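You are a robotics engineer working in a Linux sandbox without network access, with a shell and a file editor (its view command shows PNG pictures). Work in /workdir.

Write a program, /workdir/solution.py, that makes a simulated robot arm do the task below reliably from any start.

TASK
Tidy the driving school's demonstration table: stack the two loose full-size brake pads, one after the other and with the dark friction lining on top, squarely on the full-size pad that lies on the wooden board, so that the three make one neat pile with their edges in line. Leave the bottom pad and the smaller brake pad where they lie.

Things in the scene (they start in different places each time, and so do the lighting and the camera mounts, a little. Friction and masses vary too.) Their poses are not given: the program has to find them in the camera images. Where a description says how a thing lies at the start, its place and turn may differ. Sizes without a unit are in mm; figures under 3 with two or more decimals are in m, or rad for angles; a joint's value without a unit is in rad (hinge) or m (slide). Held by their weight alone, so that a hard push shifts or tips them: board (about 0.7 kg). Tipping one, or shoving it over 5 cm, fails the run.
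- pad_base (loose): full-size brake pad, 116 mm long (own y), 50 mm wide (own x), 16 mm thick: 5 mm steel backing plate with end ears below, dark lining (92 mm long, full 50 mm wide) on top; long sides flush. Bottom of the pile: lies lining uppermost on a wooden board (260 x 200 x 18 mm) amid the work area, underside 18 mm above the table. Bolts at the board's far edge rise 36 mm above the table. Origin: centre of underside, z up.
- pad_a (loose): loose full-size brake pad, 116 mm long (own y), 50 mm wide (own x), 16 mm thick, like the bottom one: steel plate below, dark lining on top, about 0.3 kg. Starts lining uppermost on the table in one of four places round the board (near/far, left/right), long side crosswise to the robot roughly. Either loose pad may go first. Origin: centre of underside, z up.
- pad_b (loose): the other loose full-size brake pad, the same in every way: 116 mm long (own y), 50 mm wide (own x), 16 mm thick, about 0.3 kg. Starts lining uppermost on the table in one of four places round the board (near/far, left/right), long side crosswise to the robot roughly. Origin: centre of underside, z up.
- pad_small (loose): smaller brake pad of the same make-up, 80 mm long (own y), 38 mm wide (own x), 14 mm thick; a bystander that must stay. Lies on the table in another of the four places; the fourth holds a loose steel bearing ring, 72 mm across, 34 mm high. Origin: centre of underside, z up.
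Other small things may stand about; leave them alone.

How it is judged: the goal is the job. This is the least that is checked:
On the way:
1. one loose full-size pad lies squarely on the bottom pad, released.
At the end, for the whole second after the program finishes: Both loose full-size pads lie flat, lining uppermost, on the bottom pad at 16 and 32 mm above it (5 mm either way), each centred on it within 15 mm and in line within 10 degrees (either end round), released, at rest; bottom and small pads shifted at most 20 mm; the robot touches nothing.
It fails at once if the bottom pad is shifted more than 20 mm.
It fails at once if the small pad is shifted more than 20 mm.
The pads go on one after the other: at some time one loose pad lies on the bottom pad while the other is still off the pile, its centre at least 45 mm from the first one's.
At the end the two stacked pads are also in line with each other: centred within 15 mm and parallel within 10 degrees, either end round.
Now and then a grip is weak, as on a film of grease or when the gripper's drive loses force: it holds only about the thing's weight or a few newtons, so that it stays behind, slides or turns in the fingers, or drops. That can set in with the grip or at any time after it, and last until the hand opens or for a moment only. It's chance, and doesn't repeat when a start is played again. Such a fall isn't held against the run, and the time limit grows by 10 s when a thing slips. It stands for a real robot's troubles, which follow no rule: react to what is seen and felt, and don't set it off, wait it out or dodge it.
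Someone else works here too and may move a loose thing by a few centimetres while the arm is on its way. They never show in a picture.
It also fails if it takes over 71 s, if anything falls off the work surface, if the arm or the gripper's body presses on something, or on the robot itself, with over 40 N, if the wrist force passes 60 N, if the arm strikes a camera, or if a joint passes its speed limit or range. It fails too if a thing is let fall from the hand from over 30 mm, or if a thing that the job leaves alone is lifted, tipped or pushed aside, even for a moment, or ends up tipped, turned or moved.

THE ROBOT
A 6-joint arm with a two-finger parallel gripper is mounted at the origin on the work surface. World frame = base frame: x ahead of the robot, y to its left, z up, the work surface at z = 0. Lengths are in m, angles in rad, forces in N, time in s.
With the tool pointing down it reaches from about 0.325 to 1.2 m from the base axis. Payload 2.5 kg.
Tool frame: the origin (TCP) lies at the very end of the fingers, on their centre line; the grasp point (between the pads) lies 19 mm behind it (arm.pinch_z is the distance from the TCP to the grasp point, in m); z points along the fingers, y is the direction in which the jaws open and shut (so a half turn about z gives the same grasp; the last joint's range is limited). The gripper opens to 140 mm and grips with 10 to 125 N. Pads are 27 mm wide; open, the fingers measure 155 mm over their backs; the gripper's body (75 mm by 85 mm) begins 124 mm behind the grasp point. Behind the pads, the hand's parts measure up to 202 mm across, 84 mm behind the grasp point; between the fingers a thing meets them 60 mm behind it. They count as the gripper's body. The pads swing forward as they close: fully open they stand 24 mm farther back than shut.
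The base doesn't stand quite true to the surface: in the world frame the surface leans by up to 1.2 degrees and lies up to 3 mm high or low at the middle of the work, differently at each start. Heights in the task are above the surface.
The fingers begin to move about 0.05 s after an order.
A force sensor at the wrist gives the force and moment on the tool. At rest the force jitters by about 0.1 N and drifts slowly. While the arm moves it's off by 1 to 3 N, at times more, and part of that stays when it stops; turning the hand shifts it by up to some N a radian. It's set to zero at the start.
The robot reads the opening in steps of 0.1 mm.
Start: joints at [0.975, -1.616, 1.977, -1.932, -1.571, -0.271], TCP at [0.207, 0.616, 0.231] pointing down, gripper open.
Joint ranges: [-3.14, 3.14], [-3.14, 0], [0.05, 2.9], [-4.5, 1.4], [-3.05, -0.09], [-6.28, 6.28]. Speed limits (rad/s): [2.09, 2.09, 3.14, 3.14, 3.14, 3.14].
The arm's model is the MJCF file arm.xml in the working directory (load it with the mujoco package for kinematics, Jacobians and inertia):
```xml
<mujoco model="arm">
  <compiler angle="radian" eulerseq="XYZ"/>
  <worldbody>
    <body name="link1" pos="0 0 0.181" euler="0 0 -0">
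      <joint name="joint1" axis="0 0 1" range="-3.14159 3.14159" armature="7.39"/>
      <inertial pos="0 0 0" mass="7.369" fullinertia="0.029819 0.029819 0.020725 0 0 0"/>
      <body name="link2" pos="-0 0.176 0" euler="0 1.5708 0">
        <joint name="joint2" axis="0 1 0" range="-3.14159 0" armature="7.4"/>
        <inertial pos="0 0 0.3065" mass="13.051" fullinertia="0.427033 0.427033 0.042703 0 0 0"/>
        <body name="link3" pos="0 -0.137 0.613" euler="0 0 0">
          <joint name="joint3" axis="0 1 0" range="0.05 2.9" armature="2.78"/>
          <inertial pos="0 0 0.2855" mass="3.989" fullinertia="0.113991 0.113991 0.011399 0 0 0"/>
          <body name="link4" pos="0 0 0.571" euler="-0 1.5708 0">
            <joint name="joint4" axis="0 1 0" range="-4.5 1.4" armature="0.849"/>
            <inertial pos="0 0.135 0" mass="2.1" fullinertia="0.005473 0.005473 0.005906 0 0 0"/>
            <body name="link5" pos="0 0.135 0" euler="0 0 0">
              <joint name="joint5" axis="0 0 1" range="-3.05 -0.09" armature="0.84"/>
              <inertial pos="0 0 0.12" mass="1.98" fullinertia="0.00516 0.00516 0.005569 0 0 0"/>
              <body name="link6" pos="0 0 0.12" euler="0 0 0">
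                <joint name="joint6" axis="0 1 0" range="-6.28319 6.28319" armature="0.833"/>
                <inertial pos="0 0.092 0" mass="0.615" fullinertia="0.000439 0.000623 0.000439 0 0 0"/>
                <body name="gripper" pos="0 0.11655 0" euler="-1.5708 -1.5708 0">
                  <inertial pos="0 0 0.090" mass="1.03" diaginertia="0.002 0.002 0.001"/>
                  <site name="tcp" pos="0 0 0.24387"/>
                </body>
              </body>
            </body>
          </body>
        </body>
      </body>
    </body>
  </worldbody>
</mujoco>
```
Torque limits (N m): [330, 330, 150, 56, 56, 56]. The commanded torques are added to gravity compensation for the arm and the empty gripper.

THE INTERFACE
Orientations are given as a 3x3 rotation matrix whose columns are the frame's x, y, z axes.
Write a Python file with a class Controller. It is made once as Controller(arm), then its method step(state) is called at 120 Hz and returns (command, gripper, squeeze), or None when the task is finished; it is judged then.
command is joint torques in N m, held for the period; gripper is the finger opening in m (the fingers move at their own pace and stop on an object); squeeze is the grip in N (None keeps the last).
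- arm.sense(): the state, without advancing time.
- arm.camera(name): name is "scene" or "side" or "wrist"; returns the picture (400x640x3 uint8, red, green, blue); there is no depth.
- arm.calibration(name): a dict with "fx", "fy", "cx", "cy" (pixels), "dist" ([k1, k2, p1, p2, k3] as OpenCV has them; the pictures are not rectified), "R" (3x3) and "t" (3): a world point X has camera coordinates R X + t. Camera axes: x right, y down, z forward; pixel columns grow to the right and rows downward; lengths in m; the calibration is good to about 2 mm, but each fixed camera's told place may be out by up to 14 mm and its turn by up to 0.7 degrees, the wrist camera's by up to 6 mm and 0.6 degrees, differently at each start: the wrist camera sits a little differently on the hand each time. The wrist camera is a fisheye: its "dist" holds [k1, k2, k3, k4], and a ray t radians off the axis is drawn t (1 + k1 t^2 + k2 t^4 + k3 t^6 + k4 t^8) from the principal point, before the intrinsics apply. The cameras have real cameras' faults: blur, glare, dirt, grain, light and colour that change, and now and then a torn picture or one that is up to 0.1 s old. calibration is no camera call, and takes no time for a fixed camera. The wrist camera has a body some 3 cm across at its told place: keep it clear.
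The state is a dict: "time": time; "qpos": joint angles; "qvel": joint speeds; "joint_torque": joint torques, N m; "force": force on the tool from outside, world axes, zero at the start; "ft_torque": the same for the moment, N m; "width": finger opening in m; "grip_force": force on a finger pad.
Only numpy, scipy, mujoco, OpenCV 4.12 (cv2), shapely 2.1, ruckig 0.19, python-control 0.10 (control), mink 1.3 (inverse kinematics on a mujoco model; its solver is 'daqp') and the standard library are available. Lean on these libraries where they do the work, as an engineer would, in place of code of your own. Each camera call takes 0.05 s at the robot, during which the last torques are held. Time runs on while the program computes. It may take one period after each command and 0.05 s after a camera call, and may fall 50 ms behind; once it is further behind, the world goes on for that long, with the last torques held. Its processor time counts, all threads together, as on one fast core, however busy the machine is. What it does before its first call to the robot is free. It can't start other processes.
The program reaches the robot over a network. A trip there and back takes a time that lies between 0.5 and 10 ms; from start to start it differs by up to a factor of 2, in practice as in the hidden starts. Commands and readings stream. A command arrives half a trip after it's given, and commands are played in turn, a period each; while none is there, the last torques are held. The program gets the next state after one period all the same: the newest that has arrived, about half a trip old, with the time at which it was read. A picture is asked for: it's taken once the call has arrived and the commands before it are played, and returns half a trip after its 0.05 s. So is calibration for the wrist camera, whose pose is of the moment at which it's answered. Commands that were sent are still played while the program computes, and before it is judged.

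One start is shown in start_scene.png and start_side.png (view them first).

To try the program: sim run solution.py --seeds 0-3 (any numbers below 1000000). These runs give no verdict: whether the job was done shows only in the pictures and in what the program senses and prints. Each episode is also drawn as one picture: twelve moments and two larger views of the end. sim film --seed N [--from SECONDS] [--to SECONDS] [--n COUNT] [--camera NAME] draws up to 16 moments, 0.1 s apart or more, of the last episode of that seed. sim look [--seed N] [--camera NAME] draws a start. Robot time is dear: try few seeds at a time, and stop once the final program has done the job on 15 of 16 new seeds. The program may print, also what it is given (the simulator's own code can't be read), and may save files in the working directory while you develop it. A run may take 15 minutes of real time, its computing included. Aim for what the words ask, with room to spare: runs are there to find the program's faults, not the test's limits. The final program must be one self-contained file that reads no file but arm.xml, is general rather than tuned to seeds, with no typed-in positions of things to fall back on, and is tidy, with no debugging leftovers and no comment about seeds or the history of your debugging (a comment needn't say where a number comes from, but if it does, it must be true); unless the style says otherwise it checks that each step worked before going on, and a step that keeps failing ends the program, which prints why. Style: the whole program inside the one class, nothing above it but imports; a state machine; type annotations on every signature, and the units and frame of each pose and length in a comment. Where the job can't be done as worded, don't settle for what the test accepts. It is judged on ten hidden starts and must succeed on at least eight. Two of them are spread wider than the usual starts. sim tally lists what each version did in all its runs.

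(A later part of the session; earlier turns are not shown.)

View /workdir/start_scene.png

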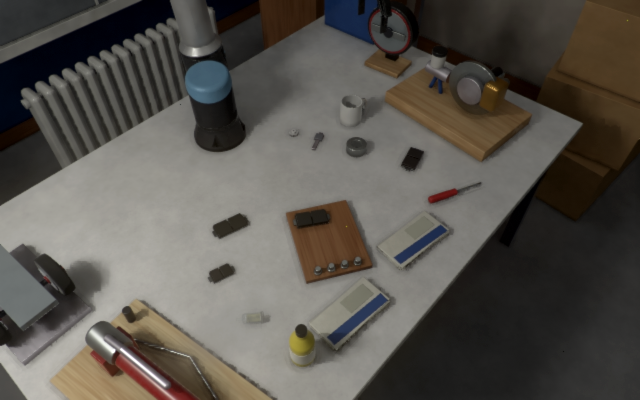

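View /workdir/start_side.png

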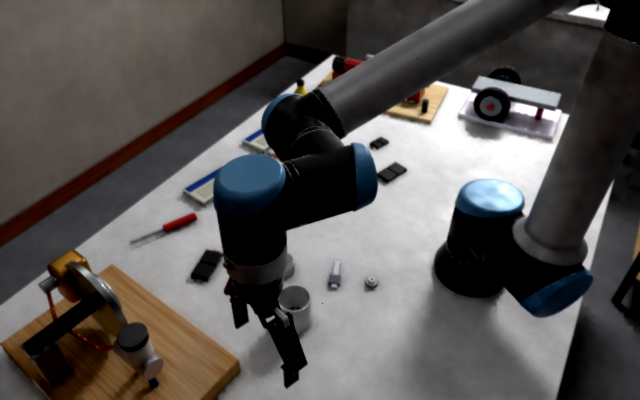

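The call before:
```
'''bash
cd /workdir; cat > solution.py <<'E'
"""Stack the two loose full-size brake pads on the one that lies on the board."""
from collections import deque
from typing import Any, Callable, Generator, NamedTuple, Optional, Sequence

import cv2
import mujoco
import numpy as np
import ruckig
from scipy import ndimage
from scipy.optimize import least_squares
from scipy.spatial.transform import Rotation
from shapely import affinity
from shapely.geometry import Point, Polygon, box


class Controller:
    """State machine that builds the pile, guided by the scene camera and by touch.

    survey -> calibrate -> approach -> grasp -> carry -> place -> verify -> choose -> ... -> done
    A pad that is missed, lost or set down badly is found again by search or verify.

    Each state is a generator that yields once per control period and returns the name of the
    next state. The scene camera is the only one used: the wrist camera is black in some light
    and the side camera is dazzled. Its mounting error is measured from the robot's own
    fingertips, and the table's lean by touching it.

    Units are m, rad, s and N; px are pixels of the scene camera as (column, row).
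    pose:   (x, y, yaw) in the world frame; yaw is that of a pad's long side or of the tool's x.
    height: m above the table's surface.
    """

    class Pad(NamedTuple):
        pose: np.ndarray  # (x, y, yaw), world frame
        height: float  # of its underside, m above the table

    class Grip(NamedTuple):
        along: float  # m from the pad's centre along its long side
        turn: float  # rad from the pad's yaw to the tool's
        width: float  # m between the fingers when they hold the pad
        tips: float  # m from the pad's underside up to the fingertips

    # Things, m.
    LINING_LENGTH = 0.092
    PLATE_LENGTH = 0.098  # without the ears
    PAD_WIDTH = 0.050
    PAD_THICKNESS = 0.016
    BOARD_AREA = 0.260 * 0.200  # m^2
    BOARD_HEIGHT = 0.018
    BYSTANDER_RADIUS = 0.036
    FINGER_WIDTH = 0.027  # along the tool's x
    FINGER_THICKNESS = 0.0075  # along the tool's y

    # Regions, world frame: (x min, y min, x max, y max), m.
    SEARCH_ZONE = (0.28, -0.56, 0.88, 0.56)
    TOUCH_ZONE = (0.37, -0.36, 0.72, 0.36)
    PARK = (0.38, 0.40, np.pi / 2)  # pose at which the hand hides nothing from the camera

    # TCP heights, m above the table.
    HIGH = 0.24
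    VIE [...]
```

```text
0 choose 0.55 0.03 board 1.08 tri 0.122 OK ['0.92/0.80', '0.90/0.86', '0.94/0.89'] NO ['0.48/0.00', '0.76/0.31', '0.89/0.56', '0.79/0.58', '0.60/0.08', '0.56/0.28', '0.30/0.52'] []
1 choose 0.53 0.03 board 1.04 tri 0.113 OK ['0.90/0.88', '0.93/0.96', '0.88/1.00', '0.80/0.67'] NO ['0.52/0.00', '0.51/0.39', '0.62/0.42', '0.62/0.38', '0.73/0.15', '0.85/0.04', '0.81/0.01'] []
2 choose 0.58 0.03 board 1.09 tri 0.122 OK ['0.89/0.89', '0.97/0.90', '0.90/0.89'] NO ['0.99/0.40', '0.50/0.00', '0.89/0.44', '0.80/0.04', '0.75/0.31', '0.88/0.06', '0.59/0.14'] []
0.0 s: 0 pads are seen on the board
3 search 0.57 0.03 board 1.07 tri 0.121 OK ['0.92/0.98', '0.88/0.97', '0.76/0.64'] NO ['0.95/0.30', '0.50/0.00', '0.90/0.09', '0.94/0.41', '0.77/0.11', '0.81/0.58', '0.73/0.34'] []
4 choose 0.54 0.03 board 1.05 tri 0.118 OK ['0.92/0.82', '0.93/0.86', '0.90/0.79', '0.76/0.64'] NO ['0.46/0.00', '0.94/0.28', '0.92/0.30', '0.74/0.38', '0.76/0.11', '0.97/0.29', '0.77/0.01'] []
5 choose 0.57 0.03 board 1.05 tri 0.116 OK ['0.88/0.96', '0.93/0.88', '0.90/0.75'] NO ['0.97/0.23', '0.46/0.00', '0.94/0.45', '0.73/0.20', '0.97/0.24', '0.84/0.51', '0.91/0.39'] []
6 choose 0.51 0.03 board 1.05 tri 0.111 OK ['0.85/0.95', '0.89/0.90', '0.89/1.00'] NO ['0.50/0.00', '0.73/0.49', '0.90/0.59', '0.53/0.41', '0.52/0.42', '0.57/0.43', '0.55/0.43'] []
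7 choose 0.64 0.03 board 1.09 tri 0.112 OK ['0.89/0.90', '0.90/0.79', '0.95/0.89', '0.78/0.60'] NO ['0.52/0.00', '0.91/0.55', '0.75/0.28', '0.81/0.52', '0.81/0.09', '0.18/0.28', '0.93/0.06'] []
8 choose 0.58 0.03 board 1.04 tri 0.119 OK ['0.86/0.97', '0.91/0.94', '0.96/0.88'] NO ['0.48/0.00', '0.76/0.31', '0.88/0.26', '0.87/0.57', '0.73/0.11', '0.74/0.35', '0.75/0.06'] []
0.0 s: 2 pads are seen on the board
9 search 0.51 0.03 board 1.04 tri 0.114 OK ['0.94/0.64', '0.95/0.90', '0.94/0.94', '0.90/0.70', '0.83/0.66', '0.81/0.63'] NO ['0.49/0.02', '0.88/0.23', '0.73/0.30', '0.85/0.26', '0.98/0.34', '0.34/0.01', '0.48/0.06'] []
10 choose 0.59 0.03 board 1.09 tri 0.121 OK ['0.91/0.97', '0.94/0.90', '0.96/0.99', '0.79/0.63'] NO ['0.48/0.00', '0.71/0.46', '0.70/0.35', '0.60/0.08', '0.54/0.08', '0.79/0.08', '0.75/0.12'] []
11 choose 0.57 0.03 board 1.09 tri 0.106 OK ['0.92/0.93', '0.92/1.00', '0.90/0.85', '0.88/0.73', '0.79/0.61'] NO ['0.48/0.00', '0.77/0.19', '0.88/0.48', '0.96/0.21', '0.95/0.22', '0.61/0.69', '0.98/0.11'] []
12 choose 0.56 0.03 board 1.04 tri 0.110 OK ['0.88/0.97', '0.89/0.82', '0.92/0.93'] NO ['0.53/0.07', '0.60/0.17', '0.95/0.16', '0.90/0.35', '0.95/0.05', '0.84/0.07', '0.83/0.55'] []
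13 choose 0.59 0.03 board 1.01 tri 0.120 OK ['0.86/0.92', '0.94/0.81', '0.88/0.84', '0.84/0.66', '0.92/0.71'] NO ['0.49/0.04', '0.72/0.42', '0.96/0.56', '0.79/0.53', '0.85/0.56', '0.71/0.18', '0.34/0.15'] []
0.0 s: 2 pads are seen on the board
14 search 0.59 0.03 board 1.07 tri 0.118 OK ['0.93/0.90', '0.89/0.84', '0.87/0.69', '0.85/0.72', '0.82/0.61', '0.79/0.60', '0.77/0.85'] NO ['0.99/0.21', '0.51/0.01', '0.76/0.36', '0.96/0.14', '0.78/0.40', '1.00/0.35', '0.46/0.20'] []
0.0 s: 2 pads are seen on the board
15 search 0.60 0.03 board 1.03 tri 0.120 OK ['0.97/0.89', '0.90/0.94', '0.90/0.91', '0.93/0.70', '0.89/0.71', '0.81/0.66', '0.83/0.61'] NO ['0.48/0.54', '0.76/0.39', '0.96/0.21', '0.93/0.40', '0.86/0.52', '0.76/0.49', '0.95/0.45'] []
0.0 s: only 1 loose pads are seen
16 search 0.58 0.03 board 1.06 tri 0.101 OK ['0.89/0.80', '0.92/0.92'] NO ['0.98/0.15', '0.76/0.29', '0.52/0.00', '0.99/0.20', '0.41/0.59', '0.69/0.14', '0.68/0.14'] []
17 choose 0.52 0.03 board 1.02 tri 0.122 OK ['0.88/0.97', '0.95/0.92', '0.84/0.91'] NO ['0.49/0.00', '0.66/0.45', '0.77/0.05', '0.66/0.18', '0.74/0.01', '0.64/0.08', '0.32/0.00'] []
18 choose 0.63 0.03 board 1.07 tri 0.121 OK ['0.96/0.83', '0.92/0.97', '0.88/0.75'] NO ['0.51/0.48', '0.95/0.46', '0.79/0.24', '0.99/0.07', '0.96/0.11', '0.89/0.14', '0.54/0.55'] []
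19 choose 0.77 0.04 board 1.05 tri 0.122 OK ['0.86/0.94', '0.94/0.97', '0.80/0.88', '0.88/0.65', '0.86/0.66'] NO ['0.47/0.00', '0.75/0.35', '0.75/0.38', '0.81/0.15', '0.59/0.15', '0.73/0.01', '0.75/0.50'] []
20 choose 0.53 0.03 board 1.05 tri 0.119 OK ['0.92/0.94', '0.81/0.93', '0.91/0.84'] NO ['0.84/0.33', '0.50/0.00', '0.90/0.48', '0.74/0.51', '0.79/0.11', '0.73/0.03', '0.75/0.01'] []
21 choose 0.63 0.03 board 1.04 tri 0.122 OK ['0.93/0.83', '0.93/0.85', '0.89/0.95'] NO ['0.49/0.00', '0.71/0.09', '0.72/0.09', '0.80/0.48', '0.56/0.07', '0.65/0.06', '0.78/0.00'] []
22 choose 0.42 0.03 board 1.05 tri 0.105 OK ['0.90/0.79', '0.91/0.84', '0.91/0.91'] NO ['0.84/0.55', '0.50/0.00', '0.58/0.41', '0.51/0.07', '0.34/0.00', '0.51/0.42', '0.55/0.01'] []
23 choose 0.62 0.03 board 1.05 tri 0.084 OK ['0.92/0.91', '0.86/0.98', '0.86/0.92'] NO ['0.46/0.00', '0.70/0.26', '0.77/0.47', '0.78/0.20', '0.52/0.14', '0.57/0.18', '0.37/0.00'] []
24 choose 0.66 0.03 board 1.08 tri 0.121 OK ['0.86/0.95', '0.92/0.92', '0.89/0.75', '0.84/0.62'] NO ['0.50/0.00', '0.68/0.42', '0.67/0.42', '0.63/0.16', '0.67/0.16', '0.75/0.07', '0.71/0.41'] []
25 choose 0.61 0.03 board 1.06 tri 0.098 OK ['0.93/0.93', '0.95/0.84', '0.98/0.65', '0.91/0.62', '0.88/0.62'] NO ['0.61/0.57', '0.81/0.43', '0.99/0.18', '0.86/0.54', '0.84/0.54', '0.79/0.08', '0.33/0.08'] []
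26 choose 0.62 0.03 board 1.05 tri 0.120 OK ['0.91/0.80', '0.84/0.98', '0.94/0.72', '0.85/0.64', '0.79/0.78', '0.79/0.68'] NO ['0.47/0.05', '0.73/0.33', '0.89/0.34', '0.84/0.42', '0.81/0.42', '0.93/0.47', '0.77/0.22'] []
27 choose 0.64 0.03 board 1.06 tri 0.116 OK ['0.86/0.91', '0.96/0.97', '0.91/0.86', '0.85/0.61'] NO ['0.48/0.00', '0.77/0.37', '0.81/0.45', '0.90/0.45', '0.63/0.06', '0.75/0.00', '0.74/0.67'] []
28 choose 0.61 0.03 board 1.08 tri 0.116 OK ['0.90/0.82', '0.93/0.86', '0.91/0.93'] NO ['0.48/0.07', '0.77/0.36', '0.88/0.59', '0.91/0.26', '0.65/0.06', '0.90/0.40', '0.72/0.05'] []
29 choose 0.53 0.03 board 1.04 tri 0.122 OK ['0.91/0.99', '0.92/0.91', '0.90/0.96', '0.84/0.67'] NO ['0.47/0.00', '0.86/0.49', '0.75/0.46', '0.74/0.15', '0.79/0.01', '0.80/0.01', '0.45/0.27'] []
0.0 s: 2 pads are seen on the board
30 search 0.62 0.03 board 1.05 tri 0.122 OK ['0.96/0.74', '0.87/0.90', '0.84/0.67', '0.84/0.64', '0.81/0.71', '0.95/0.78'] NO ['0.59/0.53', '0.72/0.22', '0.96/0.24', '0.91/0.60', '0.73/0.68', '0.78/0.09', '0.74/0.09'] []
31 choose 0.63 0.03 board 1.04 tri 0.109 OK ['0.90/0.90', '0.94/0.75', '0.90/0.97'] NO ['0.92/0.52', '0.48/0.05', '0.68/0.05', '0.88/0.52', '0.78/0.14', '0.95/0.46', '0.78/0.17'] []
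32 choose 0.68 0.03 board 1.07 tri 0.110 OK ['0.91/0.97', '0.86/0.98', '0.89/0.81'] NO ['0.50/0.00', '0.80/0.25', '0.84/0.38', '0.82/0.30', '0.63/0.16', '0.75/0.01', '0.74/0.04'] []
33 choose 0.66 0.03 board 1.07 tri 0.108 OK ['0.94/0.90', '0.92/0.98', '0.90/0.83'] NO ['0.47/0.00', '0.84/0.34', '0.65/0.36', '0.65/0.36', '0.53/0.04', '0.53/0.04', '0.40/0.00'] []
34 choose 0.57 0.04 board 1.11 tri 0.105 OK ['0.91/0.91', '0.93/0.84', '0.90/0.89'] NO ['0.68/0.17', '0.82/0.55', '0.57/0.53', '0.58/0.01', '0.58/0.47', '0.41/0.07', '0.58/0.41'] []
35 choose 0.71 0.03 board 1.04 tri 0.122 OK ['0.89/0.85', '0.96/0.67', '0.89/0.85', '0.88/0.71', '0.80/0.75'] NO ['0.47/0.00', '0.92/0.46', '0.78/0.25', '0.97/0.35', '0.97/0.34', '0.82/0.53', '0.77/0.53'] []
0.0 s: 0 pads are seen on the board
36 search 0.58 0.03 board 1.05 tri 0.122 OK ['0.91/0.87', '0.86/0.86', '0.84/0.62'] NO ['0.93/0.13', '0.47/0.00', '0.79/0.24', '0.80/0.24', '0.91/0.45', '0.79/0.21', '0.21/0.00'] []
37 choose 0.42 0.03 board 1.06 tri 0.115 OK ['0.92/0.91', '0.93/0.89', '0.87/0.89'] NO ['0.46/0.00', '0.79/0.05', '0.72/0.19', '0.55/0.38', '0.29/0.10', '0.53/0.43', '0.50/0.39'] []
0.0 s: 2 pads are seen on the board
38 search 0.48 0.03 board 1.08 tri 0.114 OK ['0.91/0.91', '0.91/0.80', '0.89/0.90', '0.86/0.69'] NO ['0.58/0.53', '0.80/0.48', '0.95/0.23', '0.46/0.05', '0.99/0.06', '0.42/0.03', '0.99/0.14'] []
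39 choose 0.56 0.03 board 1.02 tri 0.104 OK ['0.90/0.96', '0.85/0.80', '0.91/0.82'] NO ['0.47/0.00', '0.77/0.21', '0.75/0.38', '0.74/0.21', '0.72/0.09', '0.78/0.04', '0.34/0.00'] []
40 choose 0.42 0.03 board 1.05 tri 0.116 OK ['0.95/0.92', '0.92/0.86', '0.95/0.77'] NO ['0.49/0.00', '0.57/0.31', '0.81/0.36', '0.61/0.01', '0.70/0.02', '0.59/0.57', '0.69/0.57'] []
41 choose 0.54 0.03 board 1.06 tri 0.122 OK ['0.87/0.92', '0.90/0.79', '0.91/0.95'] NO ['0.49/0.06', '0.73/0.44', '0.68/0.52', '0.76/0.54', '0.48/0.12', '0.76/0.03', '0.75/0.03'] []
42 choose 0.54 0.03 board 1.09 tri 0.116 OK ['0.92/0.92', '0.97/0.79', '0.93/0.94', '0.89/0.63'] NO ['0.59/0.52', '0.70/0.38', '0.86/0.56', '0.90/0.12', '0.90/0.23', '0.98/0.27', '0.76/0.51'] []
43 choose 0.52 0.03 board 1.03 tri 0.115 OK ['0.91/0.95', '0.89/0.85', '0.92/0.80'] NO ['0.48/0.00', '0.83/0.45', '0.80/0.03', '0.84/0.55', '0.45/0.09', '0.85/0.33', '0.87/0.54'] []
44 choose 0.50 0.03 board 1.04 tri 0.117 OK ['0.93/0.93', '0.86/0.95', '0.98/0.78', '0.88/0.66'] NO ['0.51/0.06', '0.77/0.16', '0.93/0.50', '0.55/0.31', '0.41/0.00', '0.92/0.37', '0.78/0.58'] []
45 choose 0.54 0.03 board 1.08 tri 0.115 OK ['0.96/0.84', '0.88/0.94', '0.93/0.92'] NO ['0.52/0.00', '0.64/0.42', '0.89/0.33', '0.31/0.08', '0.38/0.08', '0.58/0.40', '0.51/0.38'] []
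46 choose 0.51 0.03 board 1.11 tri 0.115 OK ['0.90/0.92', '0.90/0.90', '0.93/0.79'] NO ['0.54/0.00', '0.91/0.22', '0.93/0.33', '0.68/0.46', '0.62/0.32', '0.78/0.14', '0.46/0.02'] []
47 choose 0.60 0.03 board 1.08 tri 0.122 OK ['0.92/0.93', '0.89/0.91', '0.93/0.99'] NO ['0.48/0.05', '0.77/0.09', '0.82/0.44', '0.57/0.48', '0.73/0.04', '0.76/0.23', '0.63/0.40'] []
48 choose 0.60 0.03 board 1.09 tri 0.122 OK ['0.94/0.91', '0.88/0.92', '0.90/0.88'] NO ['0.74/0.46', '0.47/0.08', '0.72/0.39', '0.87/0.45', '0.70/0.74', '0.63/0.19', '0.78/0.39'] []
0.0 s: only 1 loose pads are seen
49 search 0.61 0.03 board 1.11 tri 0.120 OK ['0.96/0.97', '0.94/0.89'] NO ['0.97/0.17', '0.50/0.00', '0.98/0.36', '0.77/0.31', '0.96/0.36', '0.92/0.17', '0.78/0.50'] []
50 choose 0.55 0.03 board 1.08 tri 0.122 OK ['0.96/0.93', '0.86/0.86', '0.96/0.97'] NO ['0.54/0.00', '0.98/0.38', '0.87/0.10', '0.75/0.08', '0.75/0.14', '0.81/0.12', '0.44/0.00'] []
51 choose 0.63 0.03 board 1.04 tri 0.120 OK ['0.90/0.92', '0.90/0.83', '0.98/0.60'] NO ['0.52/0.00', '0.88/0.28', '0.69/0.33', '0.69/0.33', '0.69/0.04', '0.70/0.63', '0.55/0.32'] []
52 choose 0.59 0.03 board 1.06 tri 0.110 OK ['0.84/1.00', '0.93/0.97', '0.87/0.95', '0.75/0.64'] NO ['0.54/0.00', '0.87/0.60', '0.88/0.55', '0.73/0.04', '0.98/0.39', '0.76/0.01', '0.74/0.09'] []
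53 choose 0.63 0.03 board 1.01 tri 0.120 OK ['0.92/0.86', '0.89/0.92', '0.84/0.92'] NO ['0.48/0.00', '0.88/0.49', '0.72/0.15', '0.84/0.52', '0.74/0.29', '0.74/0.05', '0.68/0.01'] []
54 choose 0.60 0.04 board 1.08 tri 0.115 OK ['0.88/0.92', '0.88/0.91', '0.94/0.86'] NO ['0.53/0.02', '0.83/0.53', '0.75/0.40', '0.91/0.37', '0.66/0.05', '0.38/0.00', '0.70/0.52'] []
55 choose 0.56 0.03 board 1.03 tri 0.120 OK ['0.96/0.90', '0.89/0.93', '0.92/0.97'] NO ['0.53/0.46', '0.76/0.44', '0.98/0.05', '0.82/0.25', '0.95/0.17', '0.85/0.54', '0.82/0.52'] []
0.0 s: 2 pads are seen on the board
56 search 0.65 0.03 board 1.00 tri 0.117 OK ['0.91/0.95', '0.94/0.86', '0.91/0.96', '0.86/0.61', '0.90/0.73'] NO ['0.51/0.06', '0.77/0.36', '0.94/0.36', '0.88/0.53', '0.98/0.23', '0.79/0.49', '0.77/0.13'] []
57 choose 0.65 0.03 board 1.05 tri 0.110 OK ['0.87/0.90', '0.96/0.88', '0.94/0.79', '0.84/0.74'] NO ['0.45/0.00', '0.93/0.16', '0.80/0.17', '0.98/0.31', '0.91/0.33', '0.72/0.45', '0.91/0.25'] []
0.0 s: 2 pads are seen on the board
58 search 0.59 0.03 board 1.04 tri 0.111 OK ['0.94/0.91', '0.96/0.91', '0.89/0.88', '0.78/0.70', '0.91/0.67', '0.84/0.67'] NO ['0.53/0.05', '0.91/0.50', '0.70/0.68', '0.36/0.12', '1.00/0.00', '0.42/0.00', '0.83/0.43'] []
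59 choose 0.69 0.03 board 1.04 tri 0.113 OK ['0.89/0.92', '0.95/0.72', '0.90/0.82', '0.81/0.76'] NO ['0.48/0.00', '0.84/0.37', '0.89/0.48', '0.72/0.40', '0.73/0.66', '0.44/0.09', '0.34/0.07'] []
60 choose 0.43 0.03 board 1.01 tri 0.110 OK ['0.89/0.92', '0.83/0.90', '0.90/0.92', '0.82/0.62', '0.88/0.65'] NO ['0.48/0.06', '0.73/0.54', '0.82/0.22', '0.80/0.18', '0.34/0.00', '0.32/0.10'] []
61 choose 0.52 0.03 board 1.04 tri 0.122 OK ['0.87/0.85', '0.91/0.85', '0.93/0.94'] NO ['0.47/0.00', '0.84/0.52', '0.65/0.09', '0.66/0.09', '0.66/0.45', '0.65/0.04', '0.72/0.01'] []
62 choose 0.65 0.03 board 1.10 tri 0.114 OK ['0.90/0.91', '0.96/0.97', '0.94/0.79'] NO ['0.52/0.00', '0.92/0.11', '0.83/0.33', '0.98/0.47', '0.66/0.01', '0.82/0.29', '0.73/0.11'] []
63 choose 0.61 0.03 board 1.07 tri 0.118 OK ['0.91/0.69', '0.91/0.91', '0.86/0.65'] NO ['0.52/0.02', '0.83/0.30', '0.82/0.09', '0.38/0.06', '0.41/0.06', '0.56/0.33', '0.61/0.53'] []
64 choose 0.59 0.03 board 1.04 tri 0.122 OK ['0.97/0.81', '0.97/0.84', '0.97/0.62', '0.92/0.64'] NO ['0.81/0.16', '0.50/0.02', '0.62/0.70', '0.97/0.16', '0.91/0.10', '0.83/0.00', '0.92/0.28'] []
65 choose 0.48 0.03 board 1.12 tri 0.120 OK ['0.95/0.85', '0.94/0.86', '0.95/0.95'] NO ['0.48/0.00', '0.82/0.35', '0.92/0.18', '0.46/0.07', '0.52/0.38', '0.56/0.02', '0.20/0.34'] []
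0.0 s: 2 pads are seen on the board
66 search 0.57 0.03 board 1.06 tri 0.122 OK ['0.95/0.90', '0.91/0.77', '0.88/0.91', '0.93/0.73', '0.85/0.62', '0.82/0.65'] NO ['0.48/0.00', '0.76/0.28', '0.93/0.53', '0.41/0.67', '0.70/0.03', '0.97/0.16', '0.35/0.09'] []
0.0 s: only 1 loose pads are seen
67 search 0.61 0.03 board 1.01 tri 0.116 OK ['0.83/0.92', '0.90/0.93'] NO ['0.79/0.47', '0.44/0.04', '0.35/0.02', '0.77/0.24', '0.63/0.42', '0.63/0.41', '0.65/0.41'] []
68 choose 0.65 0.03 board 1.05 tri 0.112 OK ['0.88/0.91', '0.81/0.93', '0.88/0.82', '0.79/0.62'] NO ['0.47/0.00', '0.71/0.45', '0.76/0.44', '0.64/0.40', '0.63/0.40', '0.29/0.10', '0.49/0.05'] []
69 choose 0.54 0.03 board 1.00 tri 0.106 OK ['0.95/0.92', '0.92/0.92', '0.96/0.87', '0.83/0.61'] NO ['0.46/0.00', '0.58/0.30', '0.59/0.62', '0.96/0.45', '0.74/0.01', '0.60/0.08', '0.39/0.12'] []
70 choose 0.63 0.03 board 1.04 tri 0.117 OK ['0.92/0.90', '0.89/0.87', '0.90/0.71'] NO ['0.51/0.05', '0.69/0.46', '0.62/0.49', '0.87/0.42', '0.83/0.14', '0.76/0.04', '0.73/0.02'] []
71 choose 0.59 0.03 board 1.07 tri 0.122 OK ['0.91/0.98', '0.92/0.95', '0.90/0.93', '0.83/0.64'] NO ['0.49/0.07', '0.90/0.48', '0.71/0.31', '0.77/0.39', '0.88/0.59', '0.59/0.05', '0.40/0.08'] []
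72 choose 0.64 0.03 board 1.05 tri 0.122 OK ['0.92/0.92', '0.90/0.87', '0.93/0.73', '0.93/0.62'] NO ['0.51/0.00', '0.56/0.50', '0.74/0.51', '0.96/0.43', '0.74/0.74', '0.90/0.42', '0.91/0.32'] []
73 choose 0.61 0.03 board 1.08 tri 0.109 OK ['0.91/0.86', '0.92/0.83', '0.90/0.86'] NO ['0.90/0.46', '0.80/0.25', '0.75/0.25', '0.60/0.09', '0.66/0.45', '0.52/0.00', '0.51/0.32'] []
0.0 s: 3 pads are seen on the board
74 search 0.78 0.03 board 1.05 tri 0.122 OK ['0.95/0.89', '0.86/1.00', '0.90/0.89', '0.86/0.66', '0.95/0.61'] NO ['0.47/0.00', '0.75/0.20', '0.91/0.34', '0.64/0.47', '0.63/0.47', '0.95/0.15', '0.73/0.54'] []
75 choose 0.50 0.03 board 1.04 tri 0.120 OK ['0.91/0.87', '0.92/0.93', '0.94/0.91'] NO ['0.44/0.00', '0.80/0.33', '0.66/0.04', '0.71/0.00', '0.65/0.01', '0.67/0.04', '0.62/0.06'] []
76 choose 0.67 0.03 board 1.03 tri 0.107 OK ['0.87/0.84', '0.93/0.86', '0.86/0.85', '0.96/0.67', '0.88/0.77'] NO ['0.46/0.41', '0.94/0.29', '0.75/0.14', '0.87/0.57', '0.87/0.58', '0.95/0.11', '0.83/0.38'] []
77 choose 0.64 0.03 board 1.04 tri 0.114 OK ['0.88/0.96', '0.89/0.85', '0.88/0.95'] NO ['0.48/0.07', '0.55/0.40', '0.79/0.23', '0.56/0.40', '0.70/0.01', '0.57/0.11', '0.73/0.43'] []
78 choose 0.71 0.04 board 1.04 tri 0.114 OK ['0.93/0.90', '0.94/0.78', '0.82/1.00', '0.85/0.75'] NO ['0.50/0.00', '0.87/0.41', '0.70/0.18', '0.85/0.51', '0.79/0.56', '0.94/0.48', '0.77/0.06'] []
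79 choose 0.71 0.04 board 1.06 tri 0.122 OK ['0.94/0.87', '0.90/0.92', '0.93/0.93'] NO ['0.45/0.05', '0.71/0.39', '0.72/0.38', '0.89/0.23', '0.35/0.09', '0.39/0.09', '0.36/0.00'] []
```

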